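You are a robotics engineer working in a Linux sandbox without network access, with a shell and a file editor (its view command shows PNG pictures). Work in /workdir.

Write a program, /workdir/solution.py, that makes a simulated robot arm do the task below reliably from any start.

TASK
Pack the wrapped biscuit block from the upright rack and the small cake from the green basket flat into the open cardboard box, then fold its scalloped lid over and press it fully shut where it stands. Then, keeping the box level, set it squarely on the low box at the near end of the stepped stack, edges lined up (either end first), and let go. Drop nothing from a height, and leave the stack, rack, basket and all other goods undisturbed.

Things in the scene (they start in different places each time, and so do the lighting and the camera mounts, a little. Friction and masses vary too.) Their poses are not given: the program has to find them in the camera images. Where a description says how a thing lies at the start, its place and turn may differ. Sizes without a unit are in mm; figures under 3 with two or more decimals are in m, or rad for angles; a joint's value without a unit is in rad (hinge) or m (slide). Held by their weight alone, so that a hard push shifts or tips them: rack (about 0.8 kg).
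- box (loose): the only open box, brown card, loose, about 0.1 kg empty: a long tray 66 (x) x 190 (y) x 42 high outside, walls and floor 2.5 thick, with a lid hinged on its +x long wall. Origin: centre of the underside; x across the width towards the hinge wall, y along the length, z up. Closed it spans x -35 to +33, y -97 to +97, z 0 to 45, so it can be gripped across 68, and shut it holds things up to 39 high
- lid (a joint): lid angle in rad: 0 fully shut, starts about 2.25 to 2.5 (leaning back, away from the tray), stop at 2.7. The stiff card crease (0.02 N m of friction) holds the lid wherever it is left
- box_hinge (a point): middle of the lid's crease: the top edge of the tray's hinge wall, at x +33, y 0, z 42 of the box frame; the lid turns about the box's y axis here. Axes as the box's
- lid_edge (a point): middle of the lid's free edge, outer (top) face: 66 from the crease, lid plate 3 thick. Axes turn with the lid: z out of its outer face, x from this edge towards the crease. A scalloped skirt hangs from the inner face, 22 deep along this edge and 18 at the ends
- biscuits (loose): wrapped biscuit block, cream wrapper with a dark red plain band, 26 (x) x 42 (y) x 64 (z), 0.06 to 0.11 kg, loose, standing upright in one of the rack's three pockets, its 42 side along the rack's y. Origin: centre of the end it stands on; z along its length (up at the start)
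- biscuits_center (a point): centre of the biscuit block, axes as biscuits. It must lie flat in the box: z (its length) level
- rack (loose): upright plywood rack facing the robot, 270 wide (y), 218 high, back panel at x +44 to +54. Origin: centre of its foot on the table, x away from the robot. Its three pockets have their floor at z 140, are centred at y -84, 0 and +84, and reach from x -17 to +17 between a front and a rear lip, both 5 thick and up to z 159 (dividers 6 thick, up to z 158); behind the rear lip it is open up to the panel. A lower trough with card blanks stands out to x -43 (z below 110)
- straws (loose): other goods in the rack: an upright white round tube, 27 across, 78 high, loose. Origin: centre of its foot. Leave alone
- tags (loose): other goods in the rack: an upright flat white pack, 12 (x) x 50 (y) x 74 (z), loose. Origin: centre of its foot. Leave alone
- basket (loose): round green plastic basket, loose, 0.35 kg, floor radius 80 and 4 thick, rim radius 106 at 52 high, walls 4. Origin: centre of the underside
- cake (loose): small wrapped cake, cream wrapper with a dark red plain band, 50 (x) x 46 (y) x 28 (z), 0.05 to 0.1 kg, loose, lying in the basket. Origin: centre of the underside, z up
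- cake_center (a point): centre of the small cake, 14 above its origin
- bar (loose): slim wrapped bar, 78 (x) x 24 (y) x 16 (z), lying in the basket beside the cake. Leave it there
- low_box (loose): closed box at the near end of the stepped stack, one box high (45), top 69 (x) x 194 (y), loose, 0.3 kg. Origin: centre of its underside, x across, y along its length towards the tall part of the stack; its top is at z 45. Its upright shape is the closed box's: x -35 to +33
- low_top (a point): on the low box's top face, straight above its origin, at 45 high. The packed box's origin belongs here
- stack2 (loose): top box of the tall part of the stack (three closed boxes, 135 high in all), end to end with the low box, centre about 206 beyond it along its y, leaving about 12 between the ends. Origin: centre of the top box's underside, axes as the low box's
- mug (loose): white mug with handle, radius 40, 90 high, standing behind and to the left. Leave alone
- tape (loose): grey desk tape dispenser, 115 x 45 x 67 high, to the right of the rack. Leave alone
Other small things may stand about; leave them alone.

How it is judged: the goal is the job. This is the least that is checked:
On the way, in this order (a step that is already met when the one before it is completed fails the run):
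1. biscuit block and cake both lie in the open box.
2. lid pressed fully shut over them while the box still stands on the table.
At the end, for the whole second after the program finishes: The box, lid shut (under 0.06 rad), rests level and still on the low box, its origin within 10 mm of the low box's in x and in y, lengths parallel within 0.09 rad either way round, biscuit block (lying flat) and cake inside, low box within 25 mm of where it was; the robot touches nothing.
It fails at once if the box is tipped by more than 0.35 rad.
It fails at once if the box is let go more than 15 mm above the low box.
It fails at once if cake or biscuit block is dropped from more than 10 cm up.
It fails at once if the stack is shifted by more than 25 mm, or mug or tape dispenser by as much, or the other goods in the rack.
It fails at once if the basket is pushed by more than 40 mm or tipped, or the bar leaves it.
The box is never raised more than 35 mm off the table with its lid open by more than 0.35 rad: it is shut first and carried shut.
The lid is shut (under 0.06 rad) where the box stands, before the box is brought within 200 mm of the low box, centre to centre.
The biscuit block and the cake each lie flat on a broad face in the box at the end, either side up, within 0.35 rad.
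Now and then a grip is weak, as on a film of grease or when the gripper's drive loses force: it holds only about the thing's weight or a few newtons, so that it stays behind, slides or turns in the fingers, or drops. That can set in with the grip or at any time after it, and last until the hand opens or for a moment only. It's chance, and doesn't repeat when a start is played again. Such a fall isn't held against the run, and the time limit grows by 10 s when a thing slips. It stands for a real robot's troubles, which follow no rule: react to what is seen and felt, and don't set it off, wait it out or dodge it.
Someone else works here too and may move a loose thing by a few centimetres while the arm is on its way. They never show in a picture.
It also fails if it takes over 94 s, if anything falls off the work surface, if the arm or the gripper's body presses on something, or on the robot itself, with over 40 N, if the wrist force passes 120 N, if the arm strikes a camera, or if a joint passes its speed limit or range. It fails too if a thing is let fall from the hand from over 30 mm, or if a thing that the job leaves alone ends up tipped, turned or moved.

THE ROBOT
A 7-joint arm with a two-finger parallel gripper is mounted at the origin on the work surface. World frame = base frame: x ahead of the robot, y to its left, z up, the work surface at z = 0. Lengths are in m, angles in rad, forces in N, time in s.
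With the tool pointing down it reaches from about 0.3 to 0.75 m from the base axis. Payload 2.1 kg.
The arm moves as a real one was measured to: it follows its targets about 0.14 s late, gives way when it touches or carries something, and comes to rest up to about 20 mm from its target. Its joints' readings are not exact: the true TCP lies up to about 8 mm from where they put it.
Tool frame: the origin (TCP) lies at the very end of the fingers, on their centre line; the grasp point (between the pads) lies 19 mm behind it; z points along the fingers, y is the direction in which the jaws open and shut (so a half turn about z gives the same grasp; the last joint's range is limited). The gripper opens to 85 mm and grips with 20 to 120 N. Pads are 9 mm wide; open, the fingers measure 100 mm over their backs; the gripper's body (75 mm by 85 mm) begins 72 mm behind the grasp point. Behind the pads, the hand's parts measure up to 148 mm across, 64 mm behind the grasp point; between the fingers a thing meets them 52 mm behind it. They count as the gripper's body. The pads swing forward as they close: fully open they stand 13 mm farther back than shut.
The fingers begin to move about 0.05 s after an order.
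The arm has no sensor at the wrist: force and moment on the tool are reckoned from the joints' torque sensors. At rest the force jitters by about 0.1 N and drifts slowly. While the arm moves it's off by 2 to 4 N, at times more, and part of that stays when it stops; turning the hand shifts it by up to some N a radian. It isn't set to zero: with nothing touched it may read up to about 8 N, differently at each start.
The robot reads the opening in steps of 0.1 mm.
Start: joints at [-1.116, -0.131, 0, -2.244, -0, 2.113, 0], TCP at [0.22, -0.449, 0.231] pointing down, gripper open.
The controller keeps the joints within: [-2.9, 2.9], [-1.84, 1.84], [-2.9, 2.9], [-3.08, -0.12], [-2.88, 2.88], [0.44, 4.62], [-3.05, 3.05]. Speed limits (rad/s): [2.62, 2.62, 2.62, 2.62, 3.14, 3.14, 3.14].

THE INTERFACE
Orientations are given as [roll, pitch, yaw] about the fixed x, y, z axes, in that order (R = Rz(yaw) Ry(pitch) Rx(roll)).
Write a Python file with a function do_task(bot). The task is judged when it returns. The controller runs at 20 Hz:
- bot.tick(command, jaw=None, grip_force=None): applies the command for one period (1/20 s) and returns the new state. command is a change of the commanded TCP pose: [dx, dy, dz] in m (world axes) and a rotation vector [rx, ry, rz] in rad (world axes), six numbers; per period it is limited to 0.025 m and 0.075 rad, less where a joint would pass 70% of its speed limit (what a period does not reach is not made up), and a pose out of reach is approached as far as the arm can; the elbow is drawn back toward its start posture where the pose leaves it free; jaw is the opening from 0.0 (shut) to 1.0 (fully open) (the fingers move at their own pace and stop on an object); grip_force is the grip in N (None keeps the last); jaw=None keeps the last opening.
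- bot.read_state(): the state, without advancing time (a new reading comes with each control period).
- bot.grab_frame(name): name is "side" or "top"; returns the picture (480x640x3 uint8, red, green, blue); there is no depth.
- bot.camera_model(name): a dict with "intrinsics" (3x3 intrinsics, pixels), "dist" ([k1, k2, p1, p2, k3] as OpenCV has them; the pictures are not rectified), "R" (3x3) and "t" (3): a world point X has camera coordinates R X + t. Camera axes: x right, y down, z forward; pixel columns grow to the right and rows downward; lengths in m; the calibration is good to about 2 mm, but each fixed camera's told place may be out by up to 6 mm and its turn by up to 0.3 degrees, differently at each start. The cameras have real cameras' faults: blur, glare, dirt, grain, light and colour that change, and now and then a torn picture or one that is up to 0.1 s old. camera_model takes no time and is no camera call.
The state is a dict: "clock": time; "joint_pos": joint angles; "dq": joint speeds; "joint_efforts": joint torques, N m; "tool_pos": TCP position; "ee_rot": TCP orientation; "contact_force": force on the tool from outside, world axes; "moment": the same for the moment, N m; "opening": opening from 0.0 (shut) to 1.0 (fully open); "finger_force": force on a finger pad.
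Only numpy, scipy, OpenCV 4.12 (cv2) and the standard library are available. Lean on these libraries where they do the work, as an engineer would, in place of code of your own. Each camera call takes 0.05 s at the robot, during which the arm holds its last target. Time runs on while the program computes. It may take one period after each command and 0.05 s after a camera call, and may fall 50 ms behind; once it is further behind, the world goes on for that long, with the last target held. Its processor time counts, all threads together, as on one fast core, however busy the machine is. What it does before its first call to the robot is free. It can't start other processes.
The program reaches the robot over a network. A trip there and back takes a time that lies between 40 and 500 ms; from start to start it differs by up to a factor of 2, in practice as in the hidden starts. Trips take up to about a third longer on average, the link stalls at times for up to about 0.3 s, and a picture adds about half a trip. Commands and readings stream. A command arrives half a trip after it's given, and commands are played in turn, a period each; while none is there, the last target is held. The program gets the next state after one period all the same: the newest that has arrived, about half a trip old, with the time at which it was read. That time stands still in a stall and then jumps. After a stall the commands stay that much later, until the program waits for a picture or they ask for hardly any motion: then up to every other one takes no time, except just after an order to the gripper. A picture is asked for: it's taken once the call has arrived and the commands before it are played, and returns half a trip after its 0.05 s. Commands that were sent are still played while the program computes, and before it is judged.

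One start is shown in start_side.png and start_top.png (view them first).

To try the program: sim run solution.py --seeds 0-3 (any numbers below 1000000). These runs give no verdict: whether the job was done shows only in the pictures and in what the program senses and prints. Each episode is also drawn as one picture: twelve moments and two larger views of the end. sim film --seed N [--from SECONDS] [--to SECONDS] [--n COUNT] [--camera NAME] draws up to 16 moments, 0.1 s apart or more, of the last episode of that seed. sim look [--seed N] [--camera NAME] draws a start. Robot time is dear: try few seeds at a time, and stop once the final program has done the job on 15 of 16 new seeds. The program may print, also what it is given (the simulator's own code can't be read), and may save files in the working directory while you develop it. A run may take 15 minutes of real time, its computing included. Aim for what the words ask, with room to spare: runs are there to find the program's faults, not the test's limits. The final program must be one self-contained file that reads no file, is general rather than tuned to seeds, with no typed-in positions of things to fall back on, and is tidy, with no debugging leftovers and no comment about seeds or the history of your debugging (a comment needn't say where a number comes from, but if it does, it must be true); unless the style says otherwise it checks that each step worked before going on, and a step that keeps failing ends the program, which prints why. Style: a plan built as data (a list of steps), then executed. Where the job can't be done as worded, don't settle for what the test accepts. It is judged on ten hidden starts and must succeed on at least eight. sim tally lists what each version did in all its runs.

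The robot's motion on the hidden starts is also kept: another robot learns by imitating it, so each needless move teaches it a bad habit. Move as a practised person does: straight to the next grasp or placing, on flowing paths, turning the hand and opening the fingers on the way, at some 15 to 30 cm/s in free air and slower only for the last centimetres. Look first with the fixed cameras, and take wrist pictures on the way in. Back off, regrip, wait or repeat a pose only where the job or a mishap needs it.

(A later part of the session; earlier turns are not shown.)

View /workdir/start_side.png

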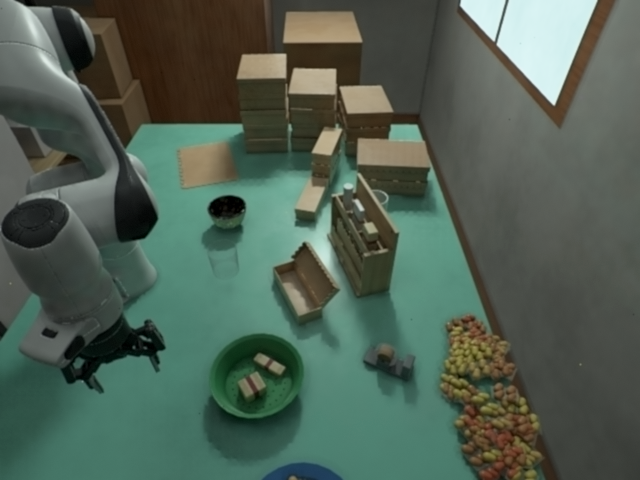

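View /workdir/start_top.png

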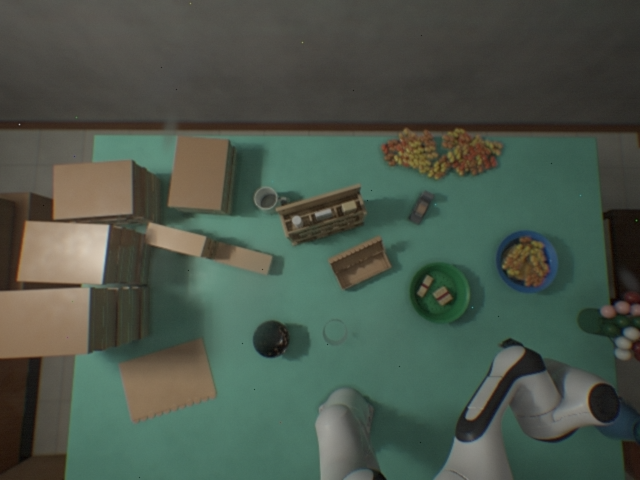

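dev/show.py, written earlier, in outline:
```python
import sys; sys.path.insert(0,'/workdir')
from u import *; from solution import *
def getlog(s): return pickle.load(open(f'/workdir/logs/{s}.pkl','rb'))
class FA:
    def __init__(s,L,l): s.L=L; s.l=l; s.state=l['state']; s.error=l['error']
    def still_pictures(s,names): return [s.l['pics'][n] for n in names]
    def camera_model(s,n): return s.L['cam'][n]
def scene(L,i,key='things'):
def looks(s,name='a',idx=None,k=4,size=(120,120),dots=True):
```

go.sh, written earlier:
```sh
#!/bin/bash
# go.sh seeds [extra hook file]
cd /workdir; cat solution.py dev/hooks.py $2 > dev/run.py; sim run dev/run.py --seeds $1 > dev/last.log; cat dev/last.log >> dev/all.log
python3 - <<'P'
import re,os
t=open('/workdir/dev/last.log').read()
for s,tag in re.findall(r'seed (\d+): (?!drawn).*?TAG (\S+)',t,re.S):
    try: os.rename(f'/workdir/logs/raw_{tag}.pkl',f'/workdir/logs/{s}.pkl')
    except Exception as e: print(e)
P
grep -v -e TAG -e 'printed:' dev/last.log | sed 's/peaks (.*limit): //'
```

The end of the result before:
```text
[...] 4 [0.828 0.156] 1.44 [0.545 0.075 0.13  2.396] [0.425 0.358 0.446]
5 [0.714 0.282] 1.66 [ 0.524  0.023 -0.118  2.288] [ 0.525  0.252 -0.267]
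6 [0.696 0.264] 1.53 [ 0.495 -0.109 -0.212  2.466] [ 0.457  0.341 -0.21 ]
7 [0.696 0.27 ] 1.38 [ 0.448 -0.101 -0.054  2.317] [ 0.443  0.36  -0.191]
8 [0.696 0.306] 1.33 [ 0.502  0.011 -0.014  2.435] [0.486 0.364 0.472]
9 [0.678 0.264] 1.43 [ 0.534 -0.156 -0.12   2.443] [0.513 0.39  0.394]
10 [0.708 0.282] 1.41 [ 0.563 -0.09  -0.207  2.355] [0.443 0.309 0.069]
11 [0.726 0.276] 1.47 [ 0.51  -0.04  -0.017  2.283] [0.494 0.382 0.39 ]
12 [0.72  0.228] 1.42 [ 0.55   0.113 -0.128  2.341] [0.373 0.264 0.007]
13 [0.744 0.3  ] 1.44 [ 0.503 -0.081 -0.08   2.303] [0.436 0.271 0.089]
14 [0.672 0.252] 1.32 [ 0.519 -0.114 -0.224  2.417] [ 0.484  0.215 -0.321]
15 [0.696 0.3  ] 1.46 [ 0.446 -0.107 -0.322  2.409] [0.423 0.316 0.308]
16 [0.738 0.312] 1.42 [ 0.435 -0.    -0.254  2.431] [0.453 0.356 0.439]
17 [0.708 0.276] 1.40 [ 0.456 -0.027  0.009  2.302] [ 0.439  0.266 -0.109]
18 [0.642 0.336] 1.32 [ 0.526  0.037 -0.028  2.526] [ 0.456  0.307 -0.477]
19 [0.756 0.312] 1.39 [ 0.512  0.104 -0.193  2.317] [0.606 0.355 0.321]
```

```bash
cd /workdir/dev && export OMP_NUM_THREADS=1 OPENBLAS_NUM_THREADS=1 && ./go.sh 8,10 2>&1 | tail -30; python3 show.py 8 10
```

```text
seed 8: ran (31.02 s, 0.56 s of it while the program computed)
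  {'wrist_N': 9.74, 'joint_speed': 0.53}; upsets: ['box was moved 16 mm at 6.4 s']
    done: the box is +1.1 mm across, +0.9 mm along and -0.008 rad off the low box, its lid at -0.05 rad
seed 10: ran (29.96 s, 0.58 s of it while the program computed)
  {'wrist_N': 12.28, 'joint_speed': 0.44}
    done: the box is +1.9 mm across, +4.0 mm along and -0.027 rad off the low box, its lid at -0.03 rad
seed 8 drawn, picture: /workdir/pics/film_29_8.png
seed 10 drawn, picture: /workdir/pics/film_29_10.png
2 run
seed 8
  0.0 == survey
  0.4 hand err [-5.2 -3.9  1. ] miss [ 0.  0. -0.] dq 0.001
  0.4 == pick cake
  2.8 hand err [-6.3 -6.  -0.3] miss [-0.6 -3.5 -0.6] dq 0.082
  2.8   bar fit 3.69 moved [-0.1 -0.3] [-0.004]
  2.8   cake fit 1.68 moved [-0.1  0.7] [-0.028]
  4.4 grasp None gap 48.2 force 42.9 miss [ 0.7 -1.  -0.2 -3.5  0.6  1.7]
  4.4 == pack cake
  7.6 hand err [-2.8 -6.   0.2] miss [-0.1  1.  -1. ] dq 0.063
  7.6   box fit 0.55 moved [ 8.5 13.5] [0.005 0.021] lid 2.45
  9.1 lower -> -0.1 miss [-0.1  0.3 -0.1 -0.4  0.3  1.8] push [-6.8  3.1 21.4]
  9.3 == pick biscuits
 11.3 hand err [-3.2 -8.5 -0.5] miss [-0.2 -0.3 -3.5] dq 0.002
 11.3   rack fit 1.62 moved [-0.1 -0.1] [0.002]
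 11.3   biscuit block fit 3.42 moved [-0.5  1.8] [0.01]
 12.8 grasp None gap 39.9 force 43.4 miss [ 1.2 -2.7  0.2 -1.7 -2.6 -0.4]
 12.8 == pack biscuits
 15.8 hand err [-0.7 -9.  -0.7] miss [-0.2  2.8 -2.4] dq 0.045
 15.8   box fit 0.65 moved [ 0.1 -0.6] [0.001 0.002] lid 2.46
 17.1 lower -> -0.2 miss [ 0.1 -0.5 -0.2  0.9  1.2  0.9] push [-0.9  1.5  5.8]
 17.3 == go to the lid
 18.6 hand err [-2.4 -9.4 -1.6] miss [-0.8 -1.8 -0.3] dq 0.074
 18.6   box fit 0.91 moved [0.6 0.1] [-0.005 -0.018] lid 2.44
 18.6 == check packing
 18.6   confirm cake True [ 0.1  -1.38 -0.97 -1.29  0.21] in box [  0. -44.   2.]
 18.6   confirm biscuit block True [ 0.14 -0.93 -0.83 -0.77  1.31] in box [-2. 41.  2.]
 18.6 == shut lid
 22.0 lower -> -0.1 miss [ 1.6  0.9 -0.1 -0.3 -5.3  1.5] push [-5.1 -0.4  8.8]
 22.0 == pick box
 22.9 hand err [-3.5 -8.   0.1] miss [-0.2 -1.8 -4.4] dq 0.039
 22.9   box fit 2.05 moved [0.9 1.6] [ 0.004 -0.018] lid -0.02
 24.3 grasp None gap 66.8 force 49.7 miss [ 1.5  0.1  0.3  1.1 -0.5 -0.1]
 24.3 == stack box
 26.8 hand err [ 2.9 -9.9 -1.1] miss [-0.2 -2.2 -2.6] dq 0.024
 26.8   low box fit 0.21 moved [12.5 -4.5] [-0.179]
 28.1 lower -> -0.5 miss [ 0.8 -1.1 -0.5 -5.  -3.6  4.8] push [-2.5 -1.7 10.8]
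 28.4 == check stack
 29.6 hand err [  3.5 -11.1  -1.2] miss [-0.6  0.2  1.7] dq 0.011
 29.6   box fit 1.64 moved [0.6 1.3] [-0.008 -0.032] lid -0.05
 29.6   low box fit -0.05 moved [2.1 9.9] [0.002]
seed 10
  0.0 == survey
  0.4 hand err [-4.1  1.4  0.8] miss [ 0. -0.  0.] dq 0.002
  0.4 == pick cake
  2.6 hand err [-4.9  0.4  0.3] miss [ 5.6 -0.1 -2.5] dq 0.064
  2.6   bar fit 3.20 moved [-0.1 -0.5] [-0.003]
  2.6   cake fit 1.81 moved [0.4 0.6] [-0.026]
  4.2 grasp None gap 48.1 force 42.8 miss [ 0.9 -1.  -0.4 -3.6  0.3  1. ]
  4.2 == pack cake
  6.9 hand err [-6.9  0.2 -0.7] miss [ 2.9  3.9 -3. ] dq 0.095
  6.9   box fit 0.27 moved [-1.2  1. ] [0.013 0.027] lid 2.38
  8.4 lower -> -1.3 miss [-0.1 -0.2 -1.3 -3.9  1.  -3.5] push [-3.7  2.6 13. ]
  8.6 == pick biscuits
 10.8 hand err [-3.4 -2.  -1.1] miss [-1.  -0.7  0.2] dq 0.012
 10.8   rack fit 1.68 moved [0.2 0.1] [-0.002]
 10.8   biscuit block fit 1.32 moved [-1.3  0.6] [0.005]
 12.3 grasp None gap 40.0 force 42.0 miss [ 1.9  0.4  0.  -3.3 -4.2  2.8]
 12.3 == pack biscuits
 14.9 hand err [-2.1 -2.7 -0.7] miss [-1.5  0.8 -1.7] dq 0.050
 14.9   box fit 0.45 moved [ 0.3 -2.5] [ 0.   -0.02] lid 2.36
 16.3 lower -> 0.4 miss [-0.3 -0.5  0.4  0.9  1.3  1.8] push [-1.4  2.   6.1]
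 16.5 == go to the lid
 17.7 hand err [-6.8 -1.  -0.3] miss [ 2.1  1.1 -8.3] dq 0.073
 17.7   box fit 0.79 moved [0.5 1.1] [-0.007 -0.003] lid 2.36
 17.7 == check packing
 17.7   confirm cake True [-0.01 -1.2  -0.56 -1.05  0.61] in box [ -3. -42.   2.]
 17.7   confirm biscuit block True [-0.15 -1.08 -0.81 -0.77  0.74] in box [-4. 35.  2.]
 17.7 == shut lid
 20.5 lower -> 1.5 miss [ 1.1 -0.6  1.5 -0.7  1.2  1.5] push [-8.2  1.7 15.1]
 20.5 == pick box
 21.5 hand err [-4.7 -1.5 -0.5] miss [-0.2 -2.1 -4.9] dq 0.035
 21.5   box fit 1.33 moved [-1.2 -0.1] [0.018 0.088] lid 0.09
 22.9 grasp None gap 66.8 force 50.1 miss [ 1.3 -0.2  1.6 -0.  -2.4  0.2]
 22.9 == stack box
 25.5 hand err [ 0.2 -3.6 -0.8] miss [ 0.1  0.1 -4.8] dq 0.006
 25.5   low box fit 0.05 moved [ 1.1 -5.2] [-0.015]
 26.9 lower -> 1.2 miss [ 1.7 -0.8  1.2 -1.9 -0.2 -0.4] push [-5.2 -4.   8.8]
 27.3 == check stack
 28.6 hand err [ 1.3 -4.3 -0.3] miss [-0.1 -0.7  4. ] dq 0.005
 28.6   box fit 2.34 moved [1.7 4.1] [-0.027 -0.119] lid -0.03
 28.6   low box fit 0.59 moved [0.7 8.8] [-0.024]
```

View /workdir/pics/a.png

View /workdir/pics/b.png

View /workdir/pics/film_29_10.png

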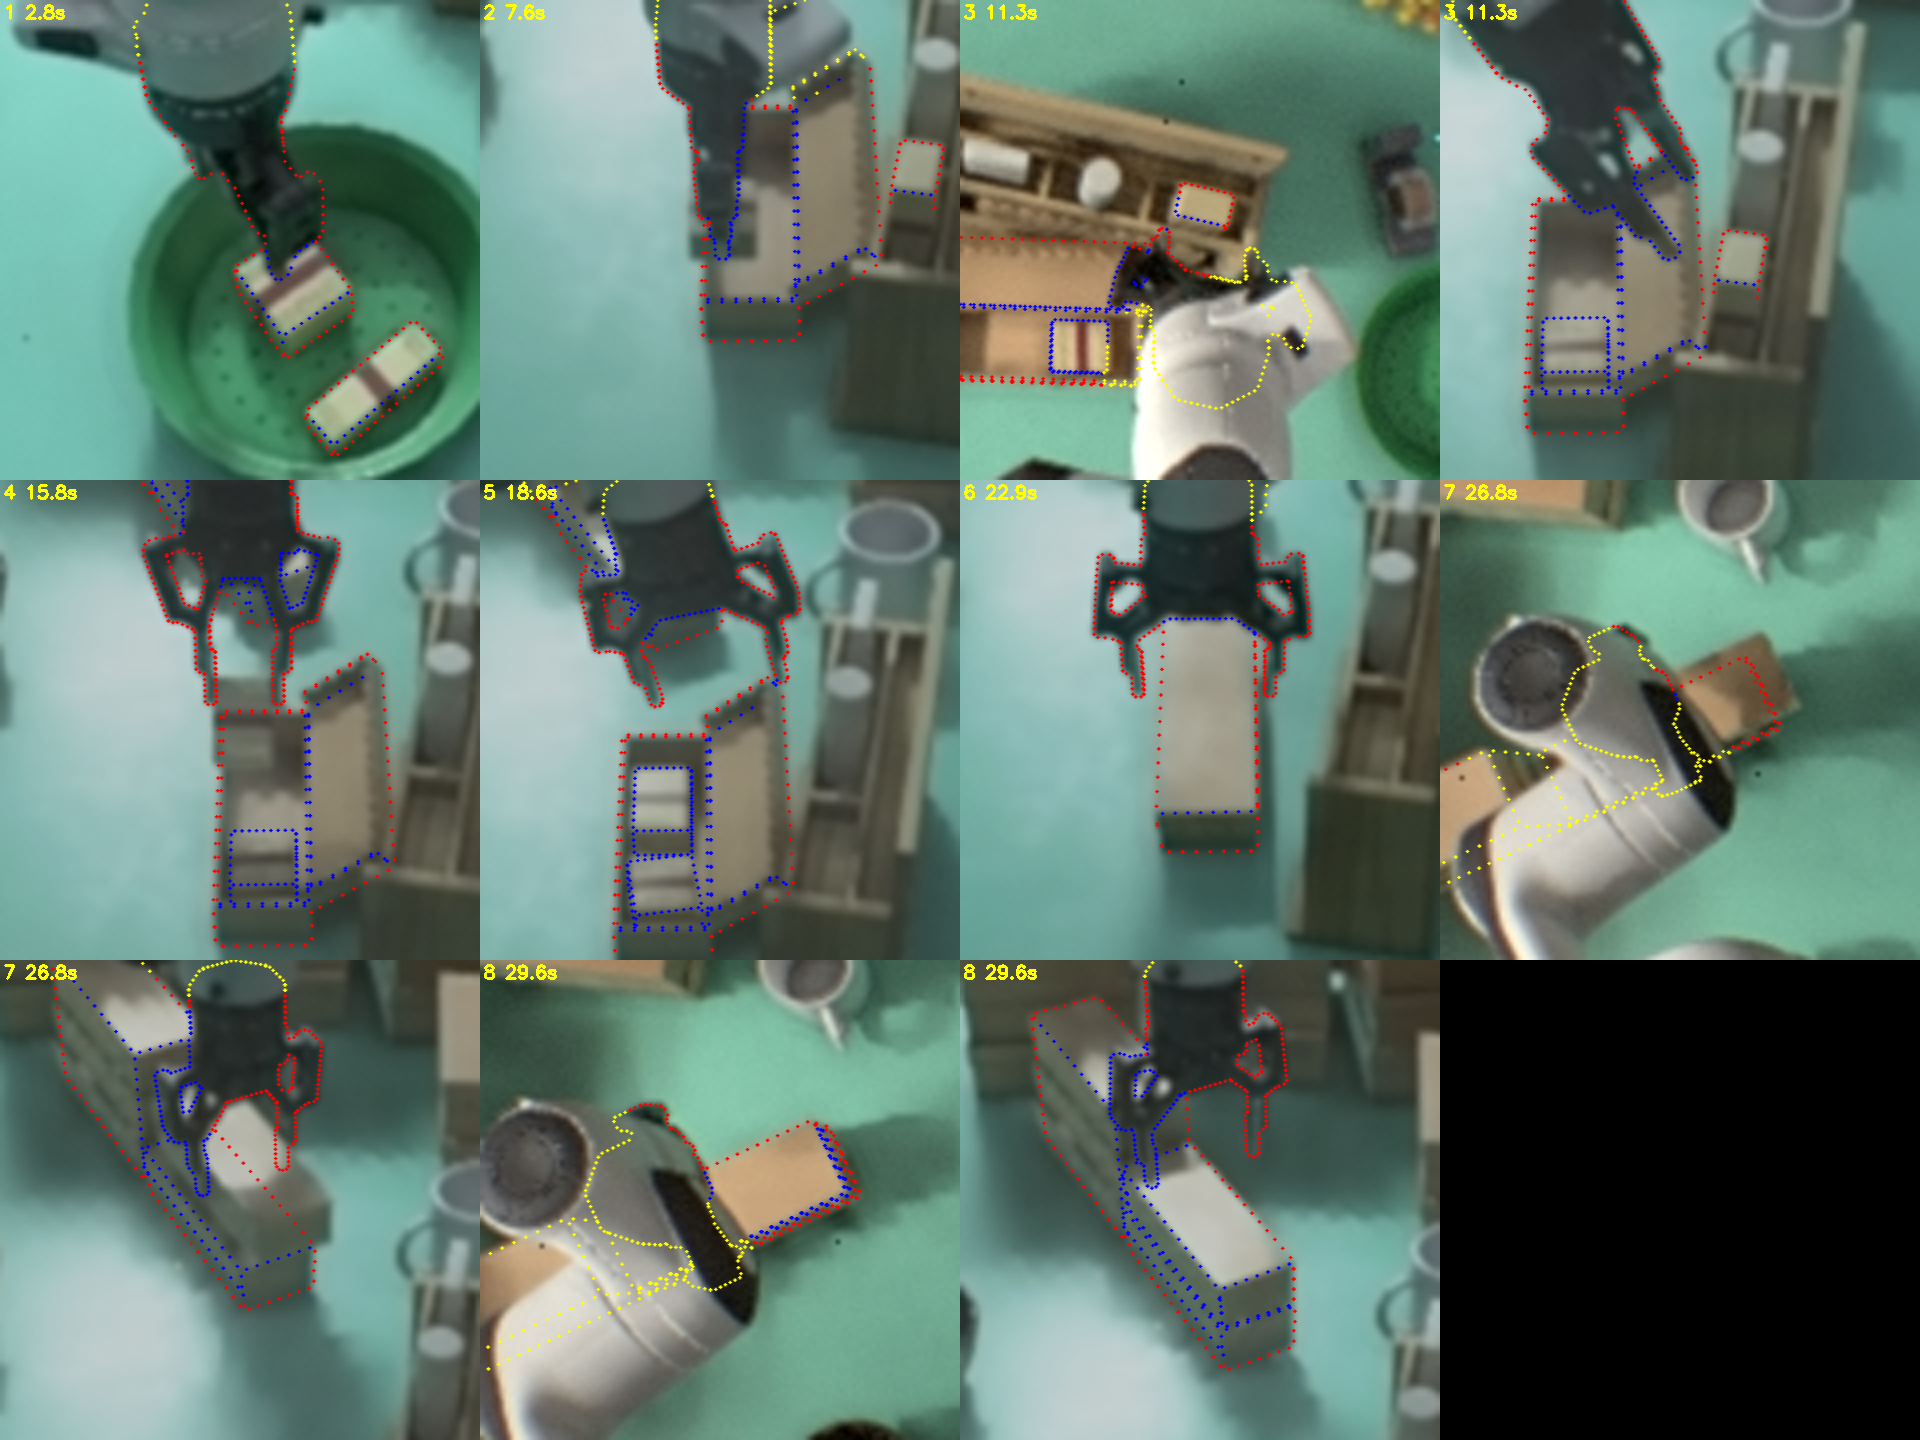

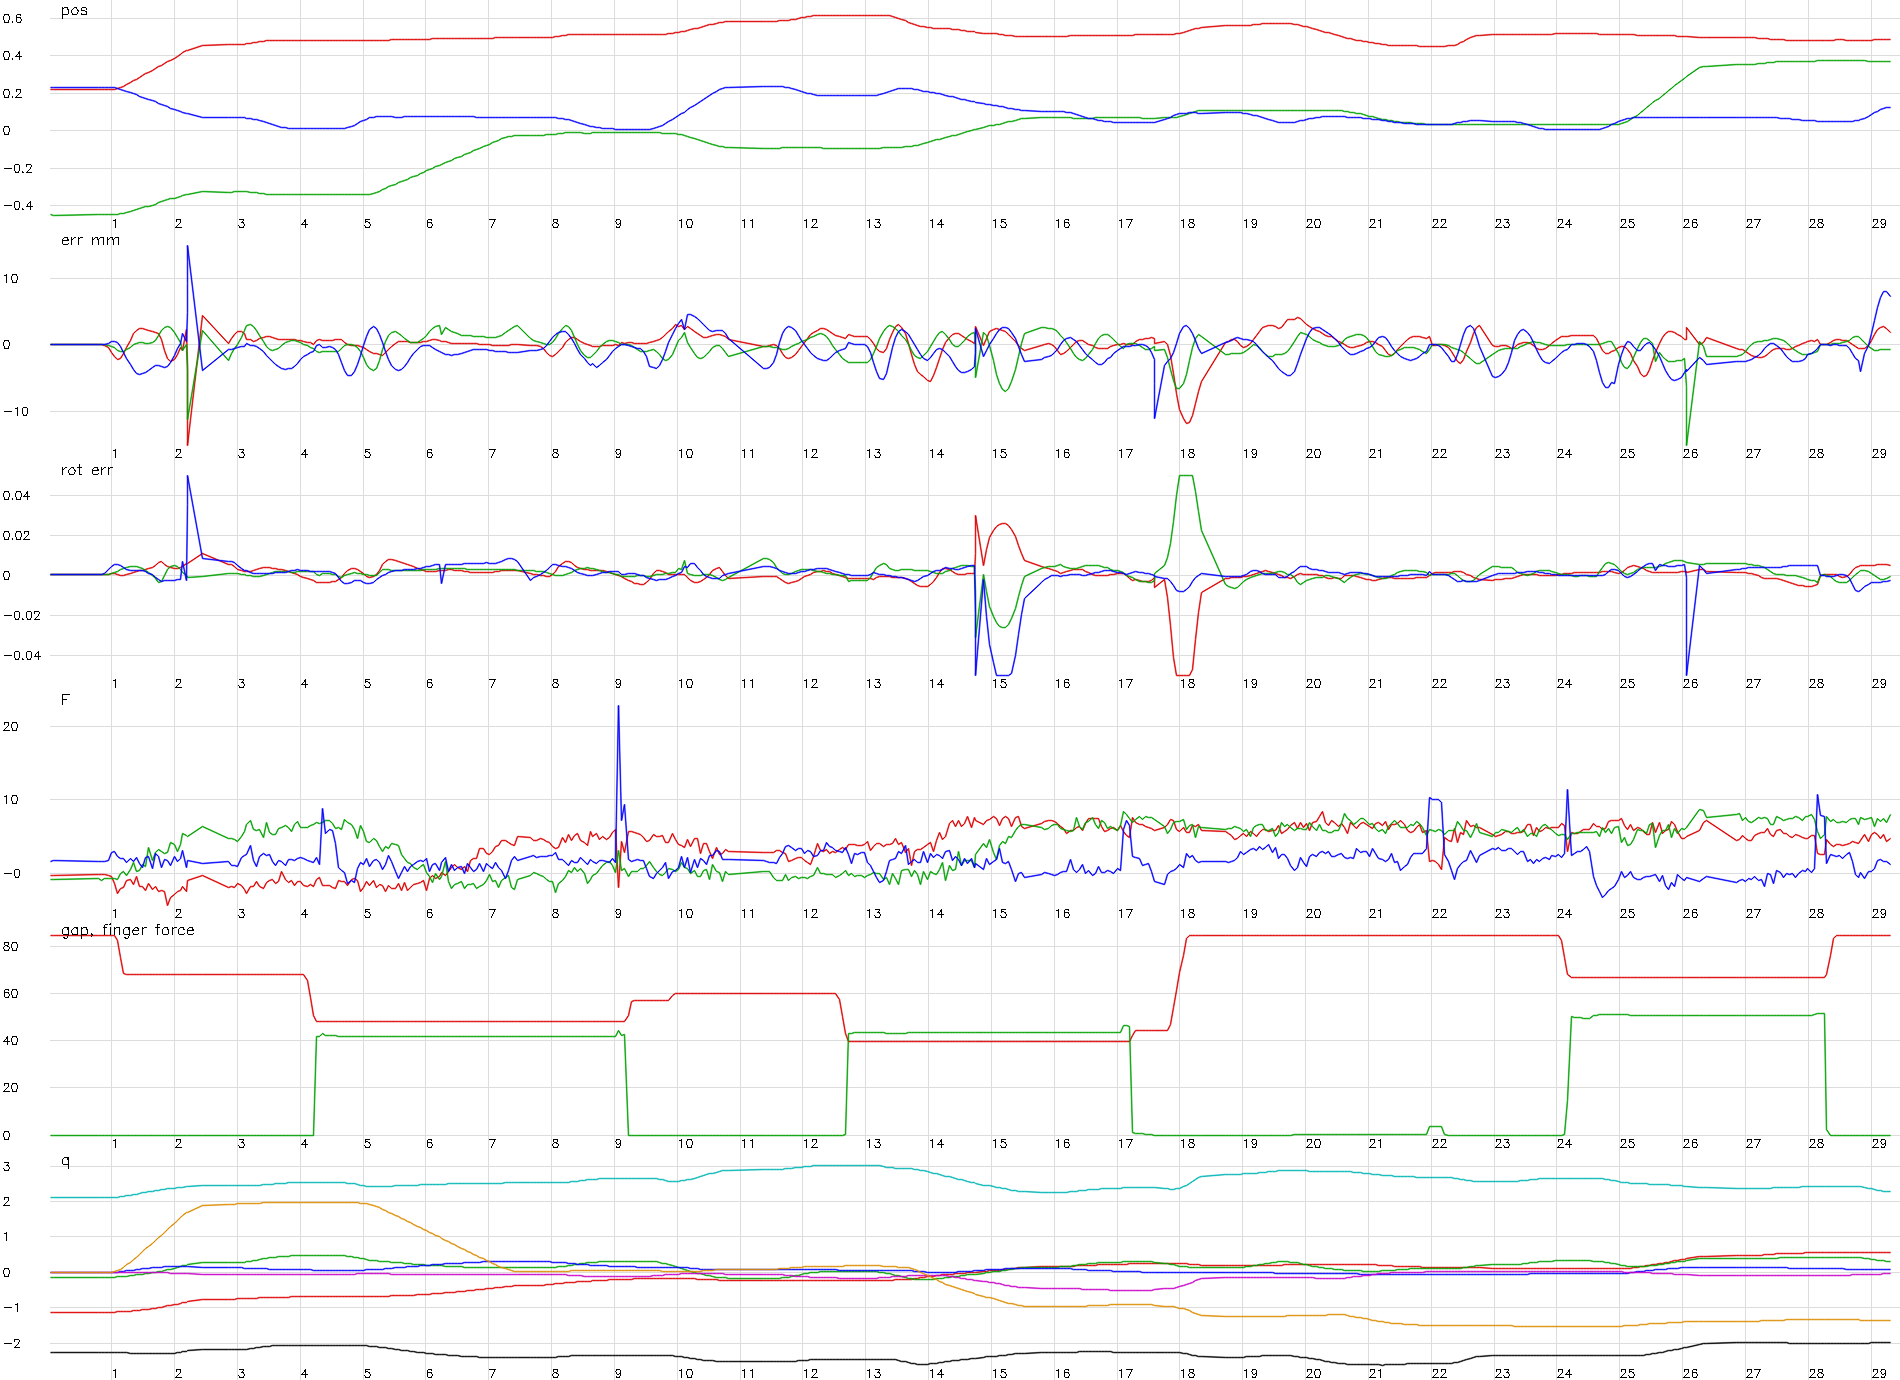

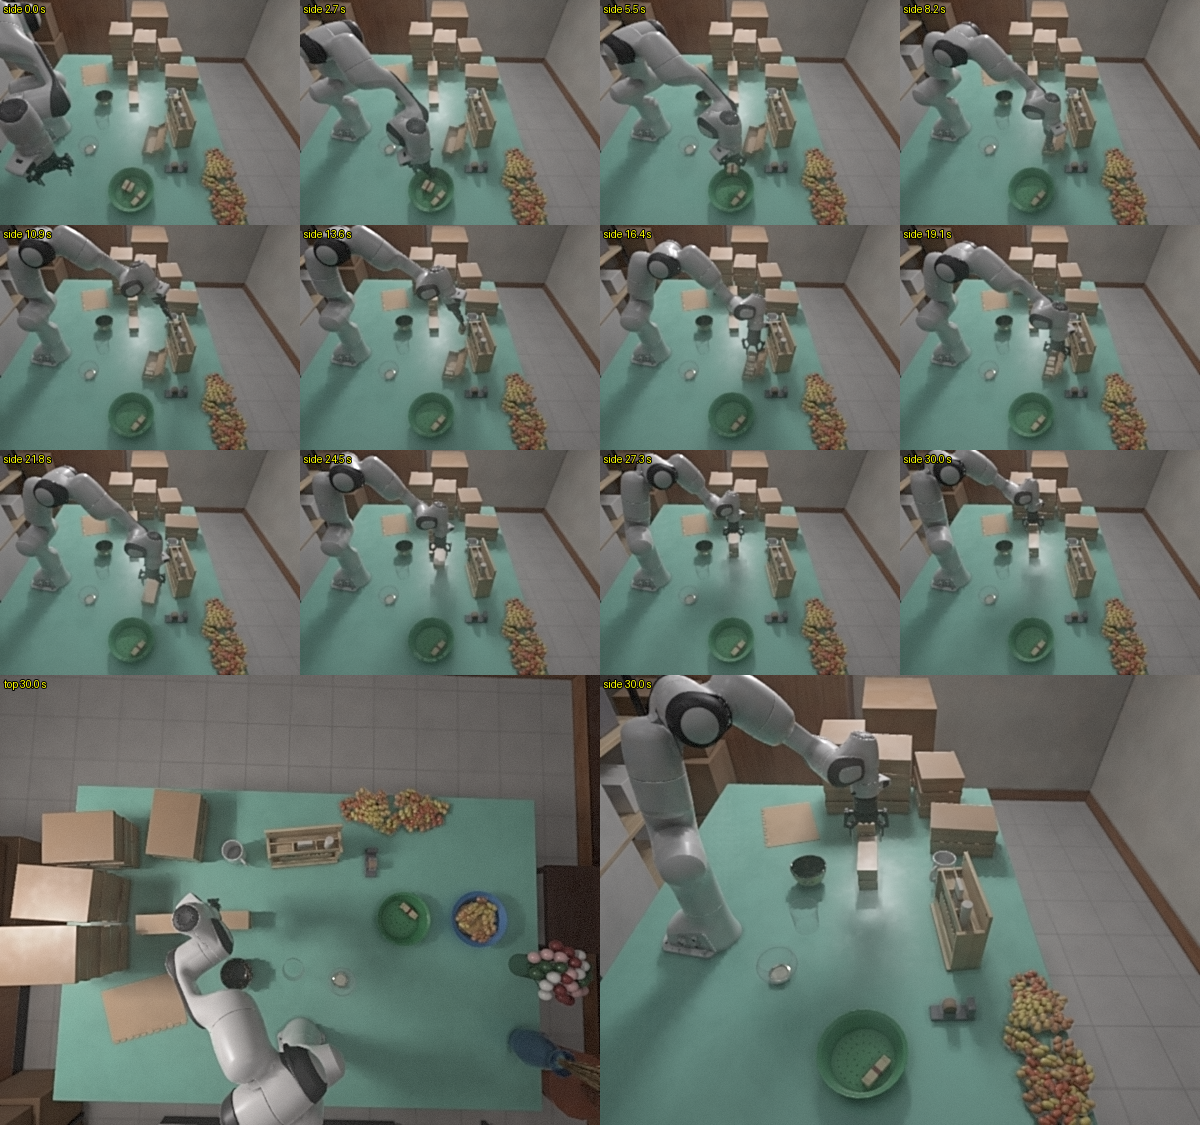

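```bash
cd /workdir/dev && export OMP_NUM_THREADS=1 OPENBLAS_NUM_THREADS=1 && python3 - <<'E'
from show import *
A=[]
for s in (8,10):
    L=getlog(s)
    for i in (0,len(L['looks'])-1):
        sc=scene(L,i); l=L['looks'][i]
        for v in sc.views:
            th=[sc.low_box,sc.tall_stack]+([sc.box] if i else [])
            A.append(overlay(l['pics'][v.camera.name],v,th,k=5,size=(96,80),centre=sc.low_box.frame[:3,3]+Z*.05))
save('a',grid(A,4))
E
```

View /workdir/pics/a.png

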